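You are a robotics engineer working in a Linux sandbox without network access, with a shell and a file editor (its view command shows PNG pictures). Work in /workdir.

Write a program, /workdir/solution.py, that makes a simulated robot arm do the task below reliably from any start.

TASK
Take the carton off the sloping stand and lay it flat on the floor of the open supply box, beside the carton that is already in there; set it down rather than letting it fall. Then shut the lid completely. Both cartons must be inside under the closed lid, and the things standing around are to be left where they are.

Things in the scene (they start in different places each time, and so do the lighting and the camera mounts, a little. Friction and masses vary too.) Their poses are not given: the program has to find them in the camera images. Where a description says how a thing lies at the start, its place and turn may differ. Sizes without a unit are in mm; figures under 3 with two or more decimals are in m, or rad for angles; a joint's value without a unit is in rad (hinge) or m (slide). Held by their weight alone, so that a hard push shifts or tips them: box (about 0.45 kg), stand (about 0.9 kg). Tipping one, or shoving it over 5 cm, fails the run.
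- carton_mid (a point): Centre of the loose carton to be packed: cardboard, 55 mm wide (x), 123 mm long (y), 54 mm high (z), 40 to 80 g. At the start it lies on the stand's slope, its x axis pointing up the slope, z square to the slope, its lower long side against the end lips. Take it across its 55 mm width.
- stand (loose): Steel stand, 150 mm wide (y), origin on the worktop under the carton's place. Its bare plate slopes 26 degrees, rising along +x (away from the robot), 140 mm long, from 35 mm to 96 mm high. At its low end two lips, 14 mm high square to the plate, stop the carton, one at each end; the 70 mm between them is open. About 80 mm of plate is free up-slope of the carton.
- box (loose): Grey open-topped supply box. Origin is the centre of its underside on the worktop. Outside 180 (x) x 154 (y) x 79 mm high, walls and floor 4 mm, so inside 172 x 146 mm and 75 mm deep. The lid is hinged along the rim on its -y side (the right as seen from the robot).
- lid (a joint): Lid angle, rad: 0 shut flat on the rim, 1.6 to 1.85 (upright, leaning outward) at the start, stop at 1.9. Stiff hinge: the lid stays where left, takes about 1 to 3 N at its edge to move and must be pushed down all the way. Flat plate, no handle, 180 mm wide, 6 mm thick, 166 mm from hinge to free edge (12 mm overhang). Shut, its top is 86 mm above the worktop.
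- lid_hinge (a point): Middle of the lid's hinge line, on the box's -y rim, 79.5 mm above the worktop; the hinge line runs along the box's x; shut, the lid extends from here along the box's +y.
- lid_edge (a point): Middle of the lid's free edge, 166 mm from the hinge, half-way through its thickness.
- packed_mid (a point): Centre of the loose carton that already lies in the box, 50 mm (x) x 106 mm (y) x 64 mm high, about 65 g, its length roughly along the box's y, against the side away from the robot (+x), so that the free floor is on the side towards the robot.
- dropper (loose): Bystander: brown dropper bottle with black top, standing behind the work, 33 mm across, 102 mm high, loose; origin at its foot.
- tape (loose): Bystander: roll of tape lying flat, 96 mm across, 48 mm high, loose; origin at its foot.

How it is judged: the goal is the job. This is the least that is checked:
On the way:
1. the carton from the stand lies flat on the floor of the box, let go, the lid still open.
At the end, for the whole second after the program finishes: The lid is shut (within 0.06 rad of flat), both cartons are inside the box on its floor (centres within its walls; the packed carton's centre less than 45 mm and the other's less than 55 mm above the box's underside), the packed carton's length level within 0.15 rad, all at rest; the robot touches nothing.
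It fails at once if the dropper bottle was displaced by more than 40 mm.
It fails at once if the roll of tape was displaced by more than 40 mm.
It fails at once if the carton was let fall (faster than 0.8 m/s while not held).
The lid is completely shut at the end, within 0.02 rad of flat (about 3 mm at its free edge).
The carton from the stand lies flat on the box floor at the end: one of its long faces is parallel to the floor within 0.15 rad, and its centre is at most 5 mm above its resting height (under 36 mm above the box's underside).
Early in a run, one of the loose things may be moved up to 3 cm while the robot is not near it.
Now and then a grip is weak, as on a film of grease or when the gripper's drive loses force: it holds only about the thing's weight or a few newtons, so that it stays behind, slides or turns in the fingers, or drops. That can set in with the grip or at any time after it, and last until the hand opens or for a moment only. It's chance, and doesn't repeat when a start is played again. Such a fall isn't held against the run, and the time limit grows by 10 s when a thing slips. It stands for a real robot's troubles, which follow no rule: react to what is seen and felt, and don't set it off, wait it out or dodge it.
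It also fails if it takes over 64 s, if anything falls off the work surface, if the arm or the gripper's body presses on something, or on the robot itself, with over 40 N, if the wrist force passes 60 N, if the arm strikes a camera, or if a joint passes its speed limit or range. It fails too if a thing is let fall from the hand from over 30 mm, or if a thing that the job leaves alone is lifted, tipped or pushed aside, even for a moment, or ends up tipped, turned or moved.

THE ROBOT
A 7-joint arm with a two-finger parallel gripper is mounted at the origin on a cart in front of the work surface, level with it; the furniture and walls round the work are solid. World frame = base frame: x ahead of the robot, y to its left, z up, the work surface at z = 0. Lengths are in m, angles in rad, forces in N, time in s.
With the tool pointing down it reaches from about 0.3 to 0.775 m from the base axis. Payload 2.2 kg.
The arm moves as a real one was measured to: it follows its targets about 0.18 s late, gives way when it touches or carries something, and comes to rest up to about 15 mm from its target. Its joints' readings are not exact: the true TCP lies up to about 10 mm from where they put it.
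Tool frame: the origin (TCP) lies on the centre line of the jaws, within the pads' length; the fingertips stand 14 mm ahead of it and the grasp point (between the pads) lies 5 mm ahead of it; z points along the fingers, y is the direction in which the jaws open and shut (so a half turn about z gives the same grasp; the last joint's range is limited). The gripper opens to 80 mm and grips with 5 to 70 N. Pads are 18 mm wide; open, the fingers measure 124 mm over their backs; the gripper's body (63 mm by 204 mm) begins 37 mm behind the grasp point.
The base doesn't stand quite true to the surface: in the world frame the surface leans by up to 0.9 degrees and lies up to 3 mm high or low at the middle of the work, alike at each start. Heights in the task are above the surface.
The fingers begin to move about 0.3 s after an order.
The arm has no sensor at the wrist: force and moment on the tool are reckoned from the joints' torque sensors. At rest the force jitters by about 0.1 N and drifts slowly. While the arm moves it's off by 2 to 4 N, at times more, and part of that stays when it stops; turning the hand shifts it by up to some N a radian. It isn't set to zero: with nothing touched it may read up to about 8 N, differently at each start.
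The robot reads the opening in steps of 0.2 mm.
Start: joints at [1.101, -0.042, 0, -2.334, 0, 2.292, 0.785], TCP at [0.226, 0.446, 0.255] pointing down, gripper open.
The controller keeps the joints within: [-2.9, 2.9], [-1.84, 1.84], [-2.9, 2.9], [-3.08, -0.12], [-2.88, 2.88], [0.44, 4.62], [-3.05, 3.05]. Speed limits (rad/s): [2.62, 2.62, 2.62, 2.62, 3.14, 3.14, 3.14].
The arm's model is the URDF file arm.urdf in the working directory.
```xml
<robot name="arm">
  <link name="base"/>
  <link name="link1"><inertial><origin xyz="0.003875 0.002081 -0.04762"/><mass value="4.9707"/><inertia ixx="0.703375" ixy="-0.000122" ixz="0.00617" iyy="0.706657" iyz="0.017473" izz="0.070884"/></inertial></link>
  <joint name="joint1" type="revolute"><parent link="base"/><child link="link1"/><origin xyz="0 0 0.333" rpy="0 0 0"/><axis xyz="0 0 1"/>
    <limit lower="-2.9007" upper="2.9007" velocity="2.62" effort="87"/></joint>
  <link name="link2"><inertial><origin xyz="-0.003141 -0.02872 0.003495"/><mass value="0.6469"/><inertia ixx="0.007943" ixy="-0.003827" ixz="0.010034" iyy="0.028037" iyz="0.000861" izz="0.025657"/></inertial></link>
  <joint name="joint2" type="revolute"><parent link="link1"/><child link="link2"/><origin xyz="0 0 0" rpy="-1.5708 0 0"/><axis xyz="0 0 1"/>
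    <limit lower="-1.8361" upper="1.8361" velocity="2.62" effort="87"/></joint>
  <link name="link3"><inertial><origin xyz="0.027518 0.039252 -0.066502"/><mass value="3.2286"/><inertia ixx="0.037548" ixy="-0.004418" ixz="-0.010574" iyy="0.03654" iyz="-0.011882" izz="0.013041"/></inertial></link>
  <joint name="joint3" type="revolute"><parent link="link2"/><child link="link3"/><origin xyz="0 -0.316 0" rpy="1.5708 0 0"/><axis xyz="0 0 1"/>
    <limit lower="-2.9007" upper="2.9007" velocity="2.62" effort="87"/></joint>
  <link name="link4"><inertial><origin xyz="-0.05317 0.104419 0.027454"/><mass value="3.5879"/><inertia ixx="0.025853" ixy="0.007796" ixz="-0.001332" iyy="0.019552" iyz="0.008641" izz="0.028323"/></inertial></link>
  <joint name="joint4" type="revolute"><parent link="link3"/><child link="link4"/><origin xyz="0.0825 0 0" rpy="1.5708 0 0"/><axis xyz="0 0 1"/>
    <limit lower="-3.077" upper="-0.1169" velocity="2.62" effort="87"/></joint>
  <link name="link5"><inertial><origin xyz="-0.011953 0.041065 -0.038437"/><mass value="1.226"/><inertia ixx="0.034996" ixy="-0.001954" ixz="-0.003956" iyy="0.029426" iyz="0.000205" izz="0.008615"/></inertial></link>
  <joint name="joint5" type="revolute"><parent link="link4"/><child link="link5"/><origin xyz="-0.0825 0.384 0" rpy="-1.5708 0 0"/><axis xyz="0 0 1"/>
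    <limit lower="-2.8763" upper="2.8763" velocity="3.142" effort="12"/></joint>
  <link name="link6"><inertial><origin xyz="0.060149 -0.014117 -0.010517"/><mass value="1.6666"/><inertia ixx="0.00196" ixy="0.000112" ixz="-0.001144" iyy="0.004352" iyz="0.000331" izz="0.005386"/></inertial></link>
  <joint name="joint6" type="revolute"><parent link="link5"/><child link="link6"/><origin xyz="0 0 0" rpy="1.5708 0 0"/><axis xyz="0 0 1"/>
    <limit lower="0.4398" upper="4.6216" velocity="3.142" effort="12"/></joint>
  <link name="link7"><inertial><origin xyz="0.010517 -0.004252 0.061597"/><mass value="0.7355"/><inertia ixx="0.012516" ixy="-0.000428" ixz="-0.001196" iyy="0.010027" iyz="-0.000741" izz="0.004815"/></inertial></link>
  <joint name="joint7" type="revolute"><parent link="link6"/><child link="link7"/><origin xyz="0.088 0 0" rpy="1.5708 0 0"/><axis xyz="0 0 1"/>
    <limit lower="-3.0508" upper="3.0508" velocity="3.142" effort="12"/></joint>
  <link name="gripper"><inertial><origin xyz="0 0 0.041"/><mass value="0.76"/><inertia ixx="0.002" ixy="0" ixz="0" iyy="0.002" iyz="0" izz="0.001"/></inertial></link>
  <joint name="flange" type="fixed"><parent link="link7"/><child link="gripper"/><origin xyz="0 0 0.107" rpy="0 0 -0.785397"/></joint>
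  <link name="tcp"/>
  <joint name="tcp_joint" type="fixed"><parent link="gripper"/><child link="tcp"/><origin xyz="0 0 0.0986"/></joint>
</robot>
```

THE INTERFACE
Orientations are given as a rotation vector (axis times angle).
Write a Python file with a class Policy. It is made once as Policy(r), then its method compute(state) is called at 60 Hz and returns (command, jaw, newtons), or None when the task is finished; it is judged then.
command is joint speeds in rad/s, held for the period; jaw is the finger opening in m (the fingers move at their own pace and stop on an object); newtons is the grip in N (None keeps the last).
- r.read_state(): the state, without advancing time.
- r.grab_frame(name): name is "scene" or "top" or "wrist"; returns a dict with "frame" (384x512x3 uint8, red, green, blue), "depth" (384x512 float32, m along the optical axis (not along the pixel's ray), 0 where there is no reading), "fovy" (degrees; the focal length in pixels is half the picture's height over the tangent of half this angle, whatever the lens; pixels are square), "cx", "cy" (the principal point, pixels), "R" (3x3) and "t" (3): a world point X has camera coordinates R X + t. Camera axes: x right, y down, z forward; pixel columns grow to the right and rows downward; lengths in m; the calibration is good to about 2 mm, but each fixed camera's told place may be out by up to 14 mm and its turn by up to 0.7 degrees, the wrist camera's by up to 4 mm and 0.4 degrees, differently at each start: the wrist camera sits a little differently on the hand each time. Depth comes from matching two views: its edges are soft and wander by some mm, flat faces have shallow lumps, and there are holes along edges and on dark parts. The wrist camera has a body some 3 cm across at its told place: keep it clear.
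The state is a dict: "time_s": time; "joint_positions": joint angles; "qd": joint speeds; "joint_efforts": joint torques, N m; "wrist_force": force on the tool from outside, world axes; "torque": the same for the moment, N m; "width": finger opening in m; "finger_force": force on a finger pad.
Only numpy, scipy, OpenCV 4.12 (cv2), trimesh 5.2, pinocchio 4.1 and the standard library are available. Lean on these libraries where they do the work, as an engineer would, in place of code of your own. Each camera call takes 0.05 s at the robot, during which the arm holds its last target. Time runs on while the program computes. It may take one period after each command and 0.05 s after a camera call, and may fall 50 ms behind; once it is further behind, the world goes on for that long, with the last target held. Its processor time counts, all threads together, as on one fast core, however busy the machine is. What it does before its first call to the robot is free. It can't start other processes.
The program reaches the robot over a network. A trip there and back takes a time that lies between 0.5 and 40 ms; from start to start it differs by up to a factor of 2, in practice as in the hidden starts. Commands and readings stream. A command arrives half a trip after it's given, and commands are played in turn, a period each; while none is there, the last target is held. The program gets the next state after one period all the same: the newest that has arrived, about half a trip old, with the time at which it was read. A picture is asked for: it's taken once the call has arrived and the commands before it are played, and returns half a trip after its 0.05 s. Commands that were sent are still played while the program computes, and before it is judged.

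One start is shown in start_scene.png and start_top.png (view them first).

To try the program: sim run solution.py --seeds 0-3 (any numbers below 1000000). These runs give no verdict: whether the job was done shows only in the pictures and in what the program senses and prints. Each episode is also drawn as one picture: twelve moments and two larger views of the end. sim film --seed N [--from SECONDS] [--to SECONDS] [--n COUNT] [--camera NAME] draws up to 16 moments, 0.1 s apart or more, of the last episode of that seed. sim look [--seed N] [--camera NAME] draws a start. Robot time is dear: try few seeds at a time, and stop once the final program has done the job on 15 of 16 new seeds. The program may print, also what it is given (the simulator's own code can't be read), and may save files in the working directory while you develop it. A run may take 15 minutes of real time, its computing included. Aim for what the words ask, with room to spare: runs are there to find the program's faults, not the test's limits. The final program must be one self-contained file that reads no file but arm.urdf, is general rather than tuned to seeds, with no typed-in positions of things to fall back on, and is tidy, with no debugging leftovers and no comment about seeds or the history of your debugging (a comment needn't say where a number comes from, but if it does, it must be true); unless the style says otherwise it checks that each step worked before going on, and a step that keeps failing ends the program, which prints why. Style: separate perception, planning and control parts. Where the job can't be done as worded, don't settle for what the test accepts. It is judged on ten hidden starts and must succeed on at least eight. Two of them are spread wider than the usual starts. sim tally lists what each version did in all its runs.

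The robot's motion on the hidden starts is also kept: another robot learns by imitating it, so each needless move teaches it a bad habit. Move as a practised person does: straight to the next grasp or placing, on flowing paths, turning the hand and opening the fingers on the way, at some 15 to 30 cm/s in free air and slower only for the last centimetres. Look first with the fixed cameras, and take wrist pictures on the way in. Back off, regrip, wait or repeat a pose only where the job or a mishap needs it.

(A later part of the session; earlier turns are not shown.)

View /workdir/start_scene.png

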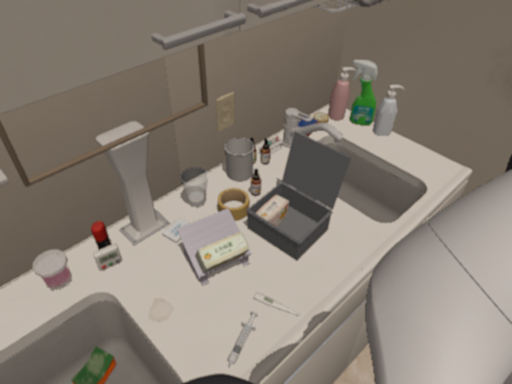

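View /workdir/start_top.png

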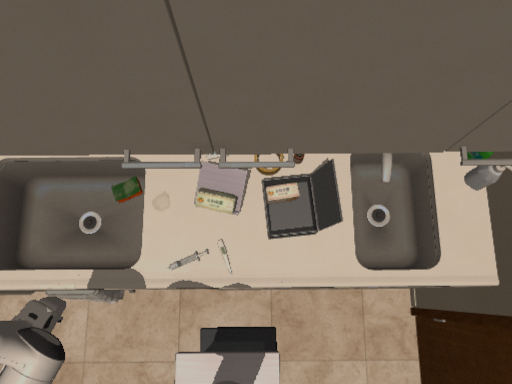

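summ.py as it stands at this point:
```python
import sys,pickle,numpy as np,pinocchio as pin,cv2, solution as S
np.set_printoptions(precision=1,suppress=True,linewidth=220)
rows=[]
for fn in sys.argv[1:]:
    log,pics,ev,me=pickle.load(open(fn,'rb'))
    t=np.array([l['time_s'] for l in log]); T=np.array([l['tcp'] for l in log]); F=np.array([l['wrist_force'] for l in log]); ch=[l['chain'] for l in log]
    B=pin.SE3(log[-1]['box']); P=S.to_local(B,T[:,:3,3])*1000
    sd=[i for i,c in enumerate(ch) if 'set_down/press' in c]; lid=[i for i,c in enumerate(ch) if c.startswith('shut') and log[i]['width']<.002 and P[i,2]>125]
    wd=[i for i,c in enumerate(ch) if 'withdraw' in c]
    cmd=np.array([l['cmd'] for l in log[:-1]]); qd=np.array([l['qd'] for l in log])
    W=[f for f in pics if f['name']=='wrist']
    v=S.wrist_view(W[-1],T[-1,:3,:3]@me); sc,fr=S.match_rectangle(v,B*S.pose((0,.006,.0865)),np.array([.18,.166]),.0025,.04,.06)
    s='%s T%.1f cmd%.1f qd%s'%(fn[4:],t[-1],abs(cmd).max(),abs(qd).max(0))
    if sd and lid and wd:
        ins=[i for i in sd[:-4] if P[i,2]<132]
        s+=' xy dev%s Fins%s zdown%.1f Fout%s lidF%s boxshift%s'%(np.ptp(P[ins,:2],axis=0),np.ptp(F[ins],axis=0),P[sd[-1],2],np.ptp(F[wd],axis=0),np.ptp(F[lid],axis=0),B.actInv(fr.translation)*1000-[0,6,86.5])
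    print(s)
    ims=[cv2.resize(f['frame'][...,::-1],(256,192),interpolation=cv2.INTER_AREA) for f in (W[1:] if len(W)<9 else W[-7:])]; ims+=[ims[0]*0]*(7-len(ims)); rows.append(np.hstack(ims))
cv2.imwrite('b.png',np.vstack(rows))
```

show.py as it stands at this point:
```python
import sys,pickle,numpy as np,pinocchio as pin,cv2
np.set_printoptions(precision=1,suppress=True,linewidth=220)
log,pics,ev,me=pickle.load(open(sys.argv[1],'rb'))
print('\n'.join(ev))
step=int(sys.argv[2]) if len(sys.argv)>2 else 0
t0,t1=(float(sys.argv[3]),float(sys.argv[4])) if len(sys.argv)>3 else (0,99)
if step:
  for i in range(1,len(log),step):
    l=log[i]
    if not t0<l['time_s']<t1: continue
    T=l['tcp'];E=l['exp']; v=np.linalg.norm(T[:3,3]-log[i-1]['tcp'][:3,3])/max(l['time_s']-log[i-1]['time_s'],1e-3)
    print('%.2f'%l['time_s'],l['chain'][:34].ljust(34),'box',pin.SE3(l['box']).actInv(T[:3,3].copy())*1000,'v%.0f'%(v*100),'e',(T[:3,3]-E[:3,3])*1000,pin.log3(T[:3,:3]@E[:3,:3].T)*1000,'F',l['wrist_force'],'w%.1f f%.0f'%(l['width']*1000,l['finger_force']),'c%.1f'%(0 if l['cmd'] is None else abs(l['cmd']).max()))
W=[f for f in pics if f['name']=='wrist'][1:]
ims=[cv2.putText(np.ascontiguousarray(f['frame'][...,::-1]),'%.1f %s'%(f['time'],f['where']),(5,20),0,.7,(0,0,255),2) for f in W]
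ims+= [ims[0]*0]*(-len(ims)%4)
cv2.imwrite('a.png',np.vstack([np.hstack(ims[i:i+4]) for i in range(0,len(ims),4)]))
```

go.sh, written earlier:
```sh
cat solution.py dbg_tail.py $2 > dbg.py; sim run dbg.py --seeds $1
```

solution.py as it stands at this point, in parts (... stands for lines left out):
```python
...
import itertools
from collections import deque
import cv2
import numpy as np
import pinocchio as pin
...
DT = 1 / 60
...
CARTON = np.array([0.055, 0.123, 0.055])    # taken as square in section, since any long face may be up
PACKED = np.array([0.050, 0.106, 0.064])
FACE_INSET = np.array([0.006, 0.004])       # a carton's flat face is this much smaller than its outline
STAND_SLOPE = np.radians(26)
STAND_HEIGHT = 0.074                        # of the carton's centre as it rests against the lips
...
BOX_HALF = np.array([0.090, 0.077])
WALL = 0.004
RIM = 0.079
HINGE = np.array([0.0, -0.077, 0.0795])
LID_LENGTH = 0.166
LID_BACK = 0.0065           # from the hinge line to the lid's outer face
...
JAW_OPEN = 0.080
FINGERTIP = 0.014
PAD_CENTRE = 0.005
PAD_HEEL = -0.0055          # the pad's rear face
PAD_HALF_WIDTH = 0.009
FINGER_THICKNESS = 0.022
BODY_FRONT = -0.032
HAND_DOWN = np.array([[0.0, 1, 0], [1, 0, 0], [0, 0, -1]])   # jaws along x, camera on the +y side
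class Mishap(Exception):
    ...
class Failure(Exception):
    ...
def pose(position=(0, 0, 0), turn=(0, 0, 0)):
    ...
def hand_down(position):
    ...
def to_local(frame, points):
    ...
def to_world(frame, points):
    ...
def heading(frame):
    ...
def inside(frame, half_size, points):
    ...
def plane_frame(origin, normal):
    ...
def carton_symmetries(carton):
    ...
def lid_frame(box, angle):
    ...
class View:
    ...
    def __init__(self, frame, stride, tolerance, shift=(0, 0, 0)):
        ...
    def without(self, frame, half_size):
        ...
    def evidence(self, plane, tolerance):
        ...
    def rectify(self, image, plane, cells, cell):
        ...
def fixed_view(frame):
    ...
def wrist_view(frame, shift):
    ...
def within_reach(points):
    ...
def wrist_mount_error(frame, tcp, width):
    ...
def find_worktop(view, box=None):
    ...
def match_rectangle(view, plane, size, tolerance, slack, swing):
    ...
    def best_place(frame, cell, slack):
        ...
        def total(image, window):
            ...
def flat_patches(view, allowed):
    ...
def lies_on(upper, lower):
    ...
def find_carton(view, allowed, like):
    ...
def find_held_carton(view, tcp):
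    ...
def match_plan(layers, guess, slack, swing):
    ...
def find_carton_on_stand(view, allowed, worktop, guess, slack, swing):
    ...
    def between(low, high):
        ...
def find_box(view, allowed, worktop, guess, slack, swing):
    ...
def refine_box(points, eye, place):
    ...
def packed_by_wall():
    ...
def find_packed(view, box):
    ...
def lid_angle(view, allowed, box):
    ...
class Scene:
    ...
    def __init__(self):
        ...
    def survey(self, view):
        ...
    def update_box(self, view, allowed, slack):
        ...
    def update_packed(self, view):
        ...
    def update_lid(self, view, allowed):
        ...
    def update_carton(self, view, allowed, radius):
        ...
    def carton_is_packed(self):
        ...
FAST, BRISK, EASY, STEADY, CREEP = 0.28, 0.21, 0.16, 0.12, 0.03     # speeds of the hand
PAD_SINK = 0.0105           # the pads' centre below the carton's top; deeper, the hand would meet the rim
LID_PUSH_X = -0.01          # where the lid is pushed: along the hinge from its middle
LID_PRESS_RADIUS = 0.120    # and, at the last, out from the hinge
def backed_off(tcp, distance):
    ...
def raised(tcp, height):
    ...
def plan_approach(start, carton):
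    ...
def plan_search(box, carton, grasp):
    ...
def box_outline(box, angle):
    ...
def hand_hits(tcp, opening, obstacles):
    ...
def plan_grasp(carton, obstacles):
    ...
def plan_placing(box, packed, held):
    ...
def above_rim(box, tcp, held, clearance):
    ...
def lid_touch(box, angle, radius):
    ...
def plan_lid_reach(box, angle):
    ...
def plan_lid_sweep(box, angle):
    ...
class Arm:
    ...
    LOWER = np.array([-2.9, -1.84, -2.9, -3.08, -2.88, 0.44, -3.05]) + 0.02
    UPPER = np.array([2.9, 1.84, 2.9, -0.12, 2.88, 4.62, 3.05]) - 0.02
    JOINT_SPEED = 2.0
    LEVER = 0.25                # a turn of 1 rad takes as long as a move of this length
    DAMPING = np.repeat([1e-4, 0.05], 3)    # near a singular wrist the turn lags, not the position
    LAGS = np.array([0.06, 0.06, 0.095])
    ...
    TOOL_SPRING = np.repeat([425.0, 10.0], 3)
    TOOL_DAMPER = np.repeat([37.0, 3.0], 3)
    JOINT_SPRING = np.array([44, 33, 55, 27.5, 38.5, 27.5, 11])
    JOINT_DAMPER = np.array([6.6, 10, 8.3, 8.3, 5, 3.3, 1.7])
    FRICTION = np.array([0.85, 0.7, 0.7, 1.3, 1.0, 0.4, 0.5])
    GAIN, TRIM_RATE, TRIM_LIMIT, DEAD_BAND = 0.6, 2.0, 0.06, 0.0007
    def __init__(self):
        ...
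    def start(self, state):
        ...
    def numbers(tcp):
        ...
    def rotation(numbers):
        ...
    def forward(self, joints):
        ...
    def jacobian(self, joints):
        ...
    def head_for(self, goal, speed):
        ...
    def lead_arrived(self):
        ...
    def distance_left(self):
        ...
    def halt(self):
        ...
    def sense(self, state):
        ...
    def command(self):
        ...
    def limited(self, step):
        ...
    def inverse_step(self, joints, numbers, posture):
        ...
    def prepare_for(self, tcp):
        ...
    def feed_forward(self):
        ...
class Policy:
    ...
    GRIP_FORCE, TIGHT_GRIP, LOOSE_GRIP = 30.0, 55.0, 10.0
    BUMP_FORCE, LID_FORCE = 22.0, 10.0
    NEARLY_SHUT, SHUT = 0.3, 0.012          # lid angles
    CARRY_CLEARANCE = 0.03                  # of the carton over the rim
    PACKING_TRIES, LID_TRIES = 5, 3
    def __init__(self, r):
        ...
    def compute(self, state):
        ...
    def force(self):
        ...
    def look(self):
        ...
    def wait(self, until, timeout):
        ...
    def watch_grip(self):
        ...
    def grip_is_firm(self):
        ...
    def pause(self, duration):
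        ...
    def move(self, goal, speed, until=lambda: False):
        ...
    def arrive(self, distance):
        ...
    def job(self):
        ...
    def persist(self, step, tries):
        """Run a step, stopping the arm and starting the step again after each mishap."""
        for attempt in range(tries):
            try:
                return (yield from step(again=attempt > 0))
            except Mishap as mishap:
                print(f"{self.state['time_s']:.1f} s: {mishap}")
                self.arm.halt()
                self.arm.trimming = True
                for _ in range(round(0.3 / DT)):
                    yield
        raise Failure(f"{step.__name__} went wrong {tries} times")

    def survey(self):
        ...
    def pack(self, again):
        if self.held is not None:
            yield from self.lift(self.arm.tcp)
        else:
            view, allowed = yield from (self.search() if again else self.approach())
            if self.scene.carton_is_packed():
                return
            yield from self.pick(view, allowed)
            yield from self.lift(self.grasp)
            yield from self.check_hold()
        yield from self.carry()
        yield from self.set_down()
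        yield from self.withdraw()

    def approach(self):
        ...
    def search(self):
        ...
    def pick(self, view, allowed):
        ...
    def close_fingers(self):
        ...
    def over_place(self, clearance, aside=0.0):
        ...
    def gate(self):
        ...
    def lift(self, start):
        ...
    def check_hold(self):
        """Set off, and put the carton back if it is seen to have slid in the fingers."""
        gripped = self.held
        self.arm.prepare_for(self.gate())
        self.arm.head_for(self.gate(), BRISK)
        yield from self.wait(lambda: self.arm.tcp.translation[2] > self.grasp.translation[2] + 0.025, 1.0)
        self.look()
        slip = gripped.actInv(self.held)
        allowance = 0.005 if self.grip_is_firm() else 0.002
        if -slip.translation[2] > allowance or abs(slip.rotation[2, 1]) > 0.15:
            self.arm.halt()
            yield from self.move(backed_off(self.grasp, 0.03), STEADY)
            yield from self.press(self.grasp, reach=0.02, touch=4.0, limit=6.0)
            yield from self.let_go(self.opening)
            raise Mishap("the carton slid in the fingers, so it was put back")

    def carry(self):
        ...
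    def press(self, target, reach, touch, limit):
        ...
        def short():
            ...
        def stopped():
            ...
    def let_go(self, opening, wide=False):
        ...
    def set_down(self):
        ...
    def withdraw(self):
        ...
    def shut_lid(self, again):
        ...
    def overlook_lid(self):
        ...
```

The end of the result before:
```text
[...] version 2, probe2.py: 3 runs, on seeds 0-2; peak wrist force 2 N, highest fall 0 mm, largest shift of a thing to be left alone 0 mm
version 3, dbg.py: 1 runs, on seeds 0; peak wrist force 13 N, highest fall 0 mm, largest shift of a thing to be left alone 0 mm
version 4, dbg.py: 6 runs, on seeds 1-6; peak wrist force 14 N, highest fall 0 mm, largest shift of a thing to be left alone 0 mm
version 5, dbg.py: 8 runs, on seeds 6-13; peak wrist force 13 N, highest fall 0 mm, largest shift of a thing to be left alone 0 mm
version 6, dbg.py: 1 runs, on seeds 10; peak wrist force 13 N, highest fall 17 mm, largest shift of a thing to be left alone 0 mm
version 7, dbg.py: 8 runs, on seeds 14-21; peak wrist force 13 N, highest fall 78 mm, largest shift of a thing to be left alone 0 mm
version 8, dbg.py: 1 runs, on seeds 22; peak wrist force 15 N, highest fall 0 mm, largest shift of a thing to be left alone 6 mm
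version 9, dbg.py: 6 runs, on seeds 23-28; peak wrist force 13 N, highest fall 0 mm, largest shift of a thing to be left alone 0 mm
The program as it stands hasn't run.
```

```bash
cd /workdir && python - <<'E'
s=open('solution.py').read()
old='''            self.arm.halt()
            yield from self.move(backed_off(self.grasp, 0.03), STEADY)
            yield from self.press(self.grasp, reach=0.02, touch=4.0, limit=6.0)
'''
new='''            uphill = 0.012 * self.grasp.rotation[2, 1]      # keeps the carton off the stand's lips
            rest = self.grasp * pose((0, uphill, min(slip.translation[2], 0)))
            self.arm.halt()
            yield from self.move(backed_off(rest, 0.02), STEADY)
            yield from self.arrive(0.004)
            yield from self.press(rest, reach=0.02, touch=3.0, limit=5.0)
'''
assert old in s
s=s.replace(old,new)
old='''            yield from self.lift(self.arm.tcp)
        else:
'''
new='''            yield from self.lift(self.arm.tcp)
            yield from self.arrive(0.02)
        else:
'''
assert old in s
s=s.replace(old,new)
open('solution.py','w').write(s)
E
sed -n 835,846p solution.py; mv d/r_* old/ 2>/dev/null; bash go.sh 22 inj3.py; sim tally | tail -3; python summ.py d/r_*
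```

```text
    def pause(self, duration):
        yield from self.wait(lambda: False, duration)

    def move(self, goal, speed, until=lambda: False):
        """Lead the hand to goal. It is still on its way there when this returns, so legs flow together."""
        self.arm.head_for(goal, speed)
        yield from self.wait(lambda: self.arm.lead_arrived() or until(), np.inf)

    def arrive(self, distance):
        return (yield from self.wait(lambda: self.arm.distance_left() < distance, 1.5))

    # Steps
seed 22: ran (25.33 s)
  peaks (forces smoothed over 0.04 s; joint_speed as a share of its limit): {'wrist_N': 10.04, 'joint_speed': 0.28}
  printed:
    7.2 s: the carton slid in the fingers, so it was put back
    13.3 s: the carton was stopped above the floor
    19.4 s: the hand bumped into something
    d/r_19843_2493.pkl mount [ 0.9 -0.3 -1.4] lid -0.0038414700641866487
seed 22 drawn, picture: /workdir/pics/film_41_22.png
1 run
version 9, dbg.py: 6 runs, on seeds 23-28; peak wrist force 13 N, highest fall 0 mm, largest shift of a thing to be left alone 0 mm
version 10, dbg.py: 1 runs, on seeds 22; peak wrist force 10 N, highest fall 0 mm, largest shift of a thing to be left alone 0 mm
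The program as it stands hasn't run.
19843_2493.pkl T24.0 cmd2.0 qd[0.7 0.7 0.5 0.7 0.7 0.6 0.9] xy dev[0.9 1.6] Fins[ 3.3  1.7 16.4] zdown56.8 Fout[2.4 2.5 3.1] lidF[ 3.9 33.4  7.4] boxshift[-1.   2.4  0. ]
```

View /workdir/pics/film_41_22.png

```bash
cd /workdir && python show.py d/r_19843_2493.pkl | cut -c1-220 | head -30; awk 'length>116' solution.py; grep -n -i -E "seed|debug|todo" solution.py; python -m pyflakes solution.py 2>&1 | head
```

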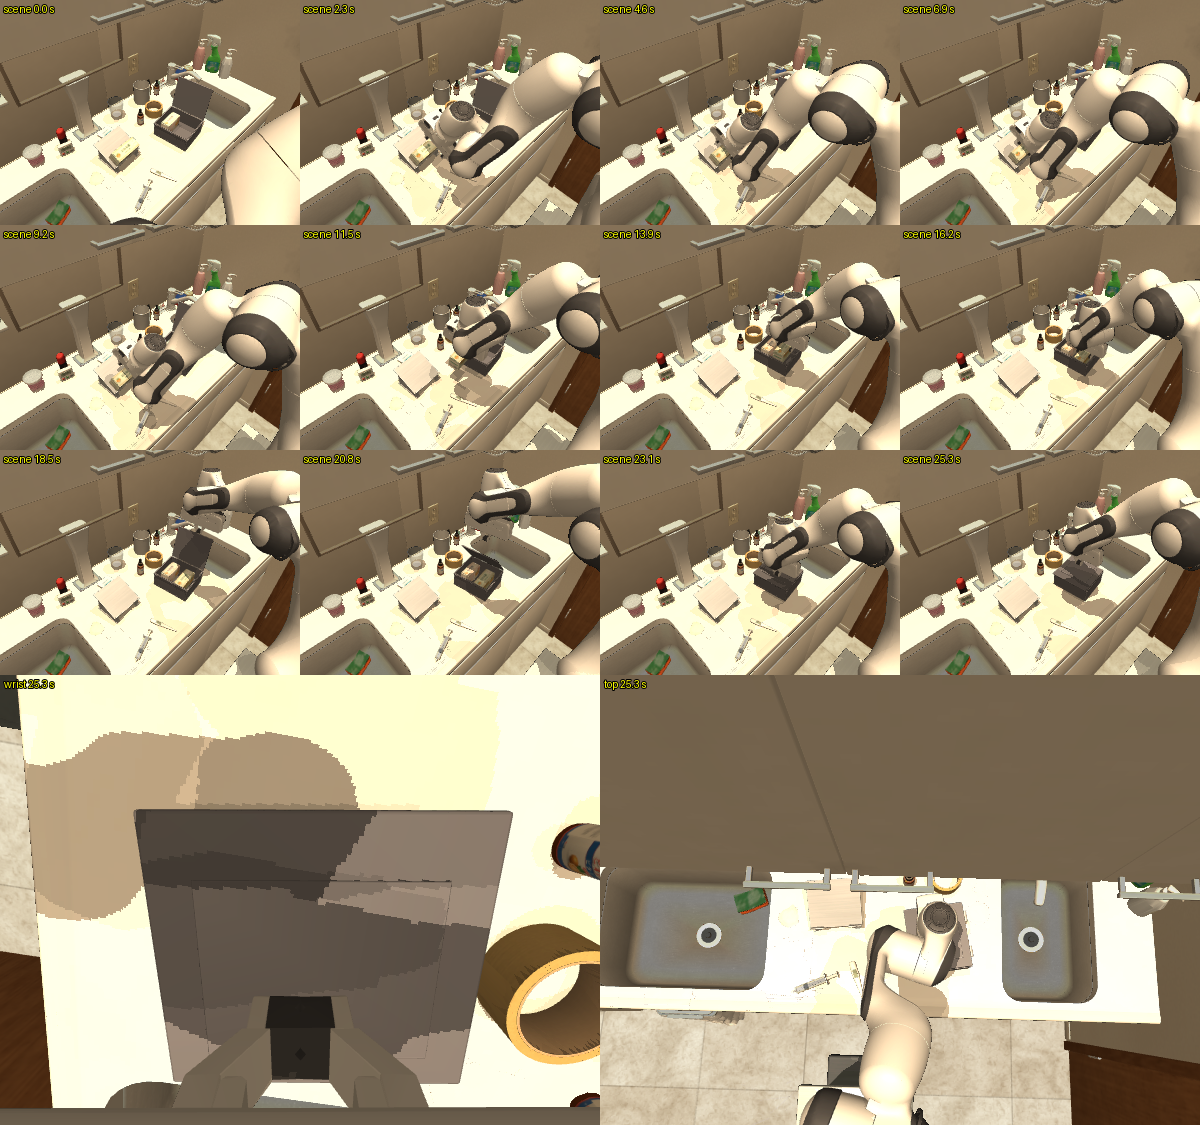

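```text
0.00 survey cpu133 tcp[226.5 446.1 255.5] C[591.9  78.5  74. ][   0.  -453.8   60. ] B[ 545. -216.    0.][  0.   -0.  171.3] P[45.5 -1.  36. ][-0.   0.   9.2] lid1.782 HNone
1.94 approach cpu32 tcp[487.3 129.9 209.4] C[614.5  81.2  84. ][  13.8 -503.8   95.4] B[ 560.  -214.6   10. ][  0.   -0.  171.3] P[45.5 -1.  36. ][-0.   0.   9.2] lid1.782 HNone
2.52 pick cpu23 tcp[563.3  78.  171.2] C[614.3  78.   83.8][   6.6 -507.6  100.6] B[ 560.  -214.6   10. ][  0.   -0.  171.3] P[45.5 -1.  36. ][-0.   0.   9.2] lid1.782 HNone
5.58 check_hold cpu13 tcp[596.4  74.2 129.9] C[614.3  78.   83.8][   6.6 -507.6  100.6] B[ 560.  -214.6   10. ][  0.   -0.  171.3] P[45.5 -1.  36. ][-0.   0.   9.2] lid1.782 H[-2.  0. 24.][3136.1   -0.  1570.8]
8.26 search cpu33 tcp[567.2  72.5 175.3] C[614.1  76.9  83.6][   2.3 -506.1  103.8] B[ 560.  -214.6   10. ][  0.   -0.  171.3] P[45.5 -1.  36. ][-0.   0.   9.2] lid1.782 HNone
8.80 pick cpu22 tcp[569.3  71.9 165. ] C[614.   76.1  83.5][   9.5 -508.3   90. ] B[ 560.  -214.6   10. ][  0.   -0.  171.3] P[45.5 -1.  36. ][-0.   0.   9.2] lid1.782 HNone
10.43 check_hold cpu22 tcp[595.4  73.6 130.1] C[614.   76.1  83.5][   9.5 -508.3   90. ] B[ 560.  -214.6   10. ][  0.   -0.  171.3] P[45.5 -1.  36. ][-0.   0.   9.2] lid1.782 H[ 0.1  0.  23.2][3139.2   -0.  1570.8]
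11.76 carry cpu54 tcp[ 533.6 -132.3  169.9] C[614.   76.1  83.5][   9.5 -508.3   90. ] B[ 570.1 -224.7   10.1][-14.8  -9.4 167. ] P[45.5 -1.  36. ][-0.   0.   9.2] lid1.782 H[-0.1  0.  23.2][3139.2   -0.  1570.8]
12.45 carry cpu58 tcp[ 533.7 -205.1  165.1] C[614.   76.1  83.5][   9.5 -508.3   90. ] B[ 569.1 -225.7    9.2][-17.8  -6.8 168.4] P[46. -2. 36.][  0.    0.  -13.5] lid1.782 H[ 0.1  0.  23.2][3139.    -0.  1570.8]
14.22 carry cpu32 tcp[ 537.9 -229.6  155.6] C[614.   76.1  83.5][   9.5 -508.3   90. ] B[ 568.9 -226.5    8.8][-18.   -5.9 166.2] P[45.5 -2.  36. ][  0.    0.  -17.7] lid1.782 H[ 0.2  0.  23.2][3139.3   -0.  1570.8]
14.51 carry cpu38 tcp[ 537.1 -229.5  167.7] C[614.   76.1  83.5][   9.5 -508.3   90. ] B[ 569.  -226.4    8.9][-18.4  -6.2 165. ] P[46. -2. 36.][  0.    0.  -18.6] lid1.782 H[ 0.1  0.  23.2][3138.7   -0.  1570.8]
16.97 withdraw cpu56 tcp[ 536.1 -230.3  147.3] C[ 537.2 -230.7   41.1][-11.8 -47.8 176.7] B[ 569.1 -226.7    8.8][-17.9  -6.2 168.4] P[46. -2. 36.][  0.    0.  -18.6] lid1.782 HNone
20.43 overlook_lid cpu33 tcp[ 557.7 -241.5  291.5] C[ 537.2 -230.7   41.1][-11.8 -47.8 176.7] B[ 571.1 -229.     8.6][-19.8  -5.  171. ] P[46. -2. 36.][  0.    0.  -18.6] lid0.905 HNone
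23.98 shut_lid cpu17 tcp[ 553.1 -196.9  164.7] C[ 537.2 -230.7   41.1][-11.8 -47.8 176.7] B[ 571.1 -229.     8.6][-19.8  -5.  171. ] P[46. -2. 36.][  0.    0.  -18.6] lid-0.004 HNone
234:        seed = np.unravel_index(room.argmax(), room.shape)
235:        if room[seed] < 2:
237:        centre, normal = points[seed], normals[seed]
241:            member[seed] = True
243:            patch = parts == parts[seed]
```

```bash
cd /workdir && sim run solution.py --seeds 100-103
```

```text
seed 100: ran (14.42 s)
  peaks (forces smoothed over 0.04 s; joint_speed as a share of its limit): {'wrist_N': 13.47, 'joint_speed': 0.43}
seed 101: ran (14.53 s)
  peaks (forces smoothed over 0.04 s; joint_speed as a share of its limit): {'wrist_N': 12.7, 'joint_speed': 0.33}
seed 102: ran (17.56 s, 0.09 s of it while the program computed)
  peaks (forces smoothed over 0.04 s; joint_speed as a share of its limit): {'wrist_N': 29.48, 'joint_speed': 0.31}
  printed:
    11.3 s: the hand bumped into something
seed 103: ran (14.02 s, 0.11 s of it while the program computed)
  peaks (forces smoothed over 0.04 s; joint_speed as a share of its limit): {'wrist_N': 9.42, 'joint_speed': 0.63}
seed 100 drawn, picture: /workdir/pics/film_45_100.png
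seed 101 drawn, picture: /workdir/pics/film_45_101.png
seed 102 drawn, picture: /workdir/pics/film_45_102.png
seed 103 drawn, picture: /workdir/pics/film_45_103.png
4 run
```

View /workdir/pics/film_45_102.png

```bash
cd /workdir && sim film --seed 102 --from 9.6 --to 12.6 --n 16; sim tally | tail -2
```

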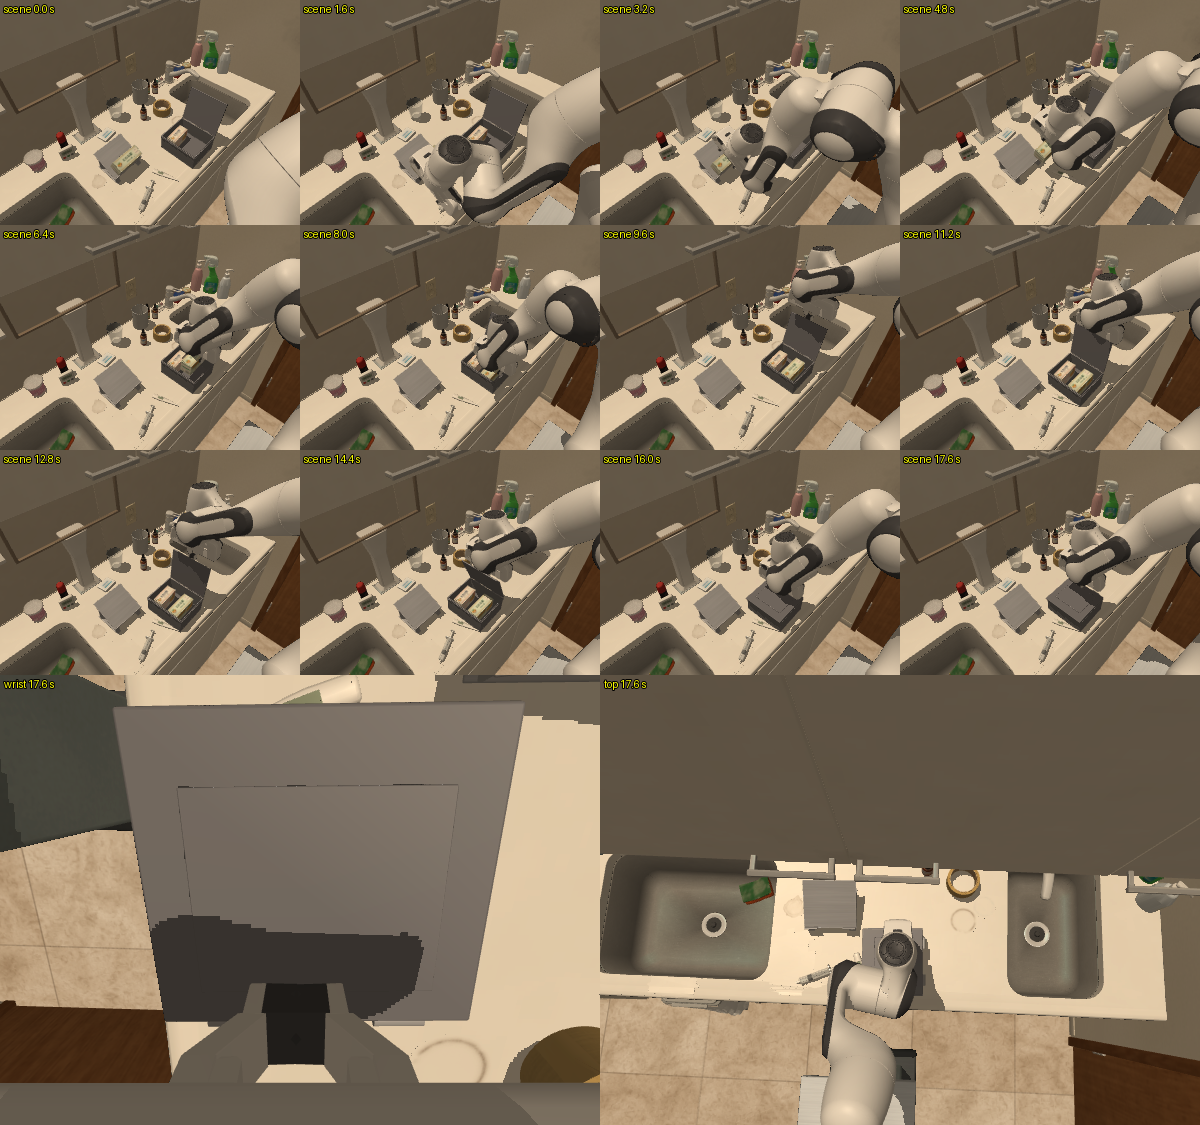

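```text
picture: /workdir/pics/part_1_102.png
version 10, dbg.py: 1 runs, on seeds 22; peak wrist force 10 N, highest fall 0 mm, largest shift of a thing to be left alone 0 mm
version 11, solution.py as it stands: 4 runs, on seeds 100-103; peak wrist force 30 N, highest fall 0 mm, largest shift of a thing to be left alone 0 mm
```

View /workdir/pics/part_1_102.png

```bash
cd /workdir && mv d/r_* old/; bash go.sh 102; python summ.py d/r_*; python show.py d/r_* | cut -c1-220 | head -30; cat show.py
```

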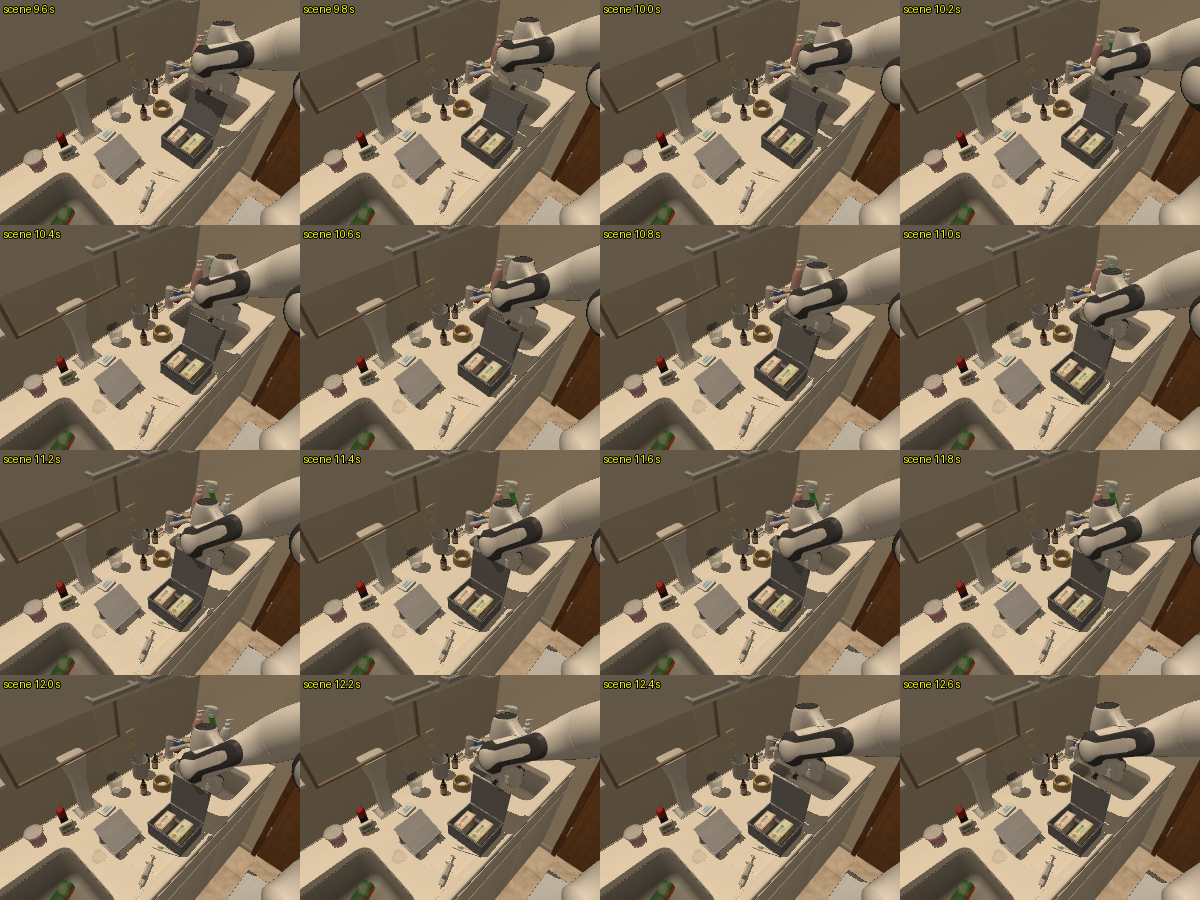

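```text
seed 102: ran (17.43 s)
  peaks (forces smoothed over 0.04 s; joint_speed as a share of its limit): {'wrist_N': 29.79, 'joint_speed': 0.31}
  printed:
    11.1 s: the hand bumped into something
    d/r_19980_2681.pkl mount [-2.2  0.8 -3.6] lid 0.003038790810349093
seed 102 drawn, picture: /workdir/pics/film_46_102.png
1 run
19980_2681.pkl T16.1 cmd2.0 qd[0.8 0.7 0.6 0.6 0.7 0.8 0.8] xy dev[2.4 0.8] Fins[1.7 2.  2.5] zdown58.0 Fout[2.1 1.8 4.3] lidF[ 8.5  8.  52.3] boxshift[-2. 41. -0.]
0.00 survey cpu190 tcp[226.5 446.1 255.5] C[572.5 100.2  74. ][  -0.  -453.8   60. ] B[ 467.1 -170.3   -0. ][ 0.  -0.  29.4] P[49.  0. 36.][ 0. -0.  0.] lid1.845 HNone
1.82 approach cpu44 tcp[467.1 153.  209.4] C[584.5 102.7  84.2][  12.4 -509.9   42.6] B[ 475.5 -169.1   10.2][ 0.  -0.  29.4] P[49.  0. 36.][ 0. -0.  0.] lid1.845 HNone
2.37 pick cpu39 tcp[534.3 100.3 171.5] C[584.1  99.5  83.7][  12.2 -508.2   35.4] B[ 475.5 -169.1   10.2][ 0.  -0.  29.4] P[49.  0. 36.][ 0. -0.  0.] lid1.845 HNone
4.02 check_hold cpu27 tcp[565.3  99.  128.2] C[584.1  99.5  83.7][  12.2 -508.2   35.4] B[ 475.5 -169.1   10.2][ 0.  -0.  29.4] P[49.  0. 36.][ 0. -0.  0.] lid1.845 H[-0.4  0.  24.9][3136.5   -0.  1570.8]
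5.33 carry cpu40 tcp[465.4 -85.7 169.1] C[584.1  99.5  83.7][  12.2 -508.2   35.4] B[ 480.5 -176.5   10.6][-13.6 -13.6  33. ] P[49.  0. 36.][ 0. -0.  0.] lid1.845 H[-0.9  0.  24.9][3136.5   -0.  1570.8]
6.00 carry cpu42 tcp[ 447.5 -153.2  168.6] C[584.1  99.5  83.7][  12.2 -508.2   35.4] B[ 479.4 -177.9   10.1][-17.2 -12.5  24.9] P[48.4 10.5 36. ][ 0.  -0.  40.8] lid1.845 H[-0.4  0.  24.9][3135.7   -0.  1570.8]
8.52 withdraw cpu38 tcp[ 446.8 -175.1  149.5] C[ 449.3 -178.2   41.6][-10.7 -50.3  33.8] B[ 479.6 -178.6    9.7][-17.5 -12.3  31.2] P[48.4 10.5 36. ][ 0.  -0.  40.8] lid1.845 HNone
12.24 overlook_lid cpu30 tcp[ 470.1 -185.   289.6] C[ 449.3 -178.2   41.6][-10.7 -50.3  33.8] B[ 482.  -134.9    8.9][-19.8 -11.3  32.9] P[48.4 10.5 36. ][ 0.  -0.  40.8] lid1.324 HNone
16.07 shut_lid cpu23 tcp[467.9 -99.8 165.9] C[ 449.3 -178.2   41.6][-10.7 -50.3  33.8] B[ 482.  -134.9    8.9][-19.8 -11.3  32.9] P[48.4 10.5 36. ][ 0.  -0.  40.8] lid0.003 HNone
import sys,pickle,numpy as np,pinocchio as pin,cv2
np.set_printoptions(precision=1,suppress=True,linewidth=220)
log,pics,ev,me=pickle.load(open(sys.argv[1],'rb'))
print('\n'.join(ev))
step=int(sys.argv[2]) if len(sys.argv)>2 else 0
t0,t1=(float(sys.argv[3]),float(sys.argv[4])) if len(sys.argv)>3 else (0,99)
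if step:
  for i in range(1,len(log),step):
    l=log[i]
    if not t0<l['time_s']<t1: continue
    T=l['tcp'];E=l['exp']; v=np.linalg.norm(T[:3,3]-log[i-1]['tcp'][:3,3])/max(l['time_s']-log[i-1]['time_s'],1e-3)
    print('%.2f'%l['time_s'],l['chain'][:34].ljust(34),'box',pin.SE3(l['box']).actInv(T[:3,3].copy())*1000,'v%.0f'%(v*100),'e',(T[:3,3]-E[:3,3])*1000,pin.log3(T[:3,:3]@E[:3,:3].T)*1000,'F',l['wrist_force'],'w%.1f f%.0f'%(l['width']*1000,l['finger_force']),'c%.1f'%(0 if l['cmd'] is None else abs(l['cmd']).max()))
W=[f for f in pics if f['name']=='wrist'][1:]
ims=[cv2.putText(np.ascontiguousarray(f['frame'][...,::-1]),'%.1f %s'%(f['time'],f['where']),(5,20),0,.7,(0,0,255),2) for f in W]
ims+= [ims[0]*0]*(-len(ims)%4)
cv2.imwrite('a.png',np.vstack([np.hstack(ims[i:i+4]) for i in range(0,len(ims),4)]))
```

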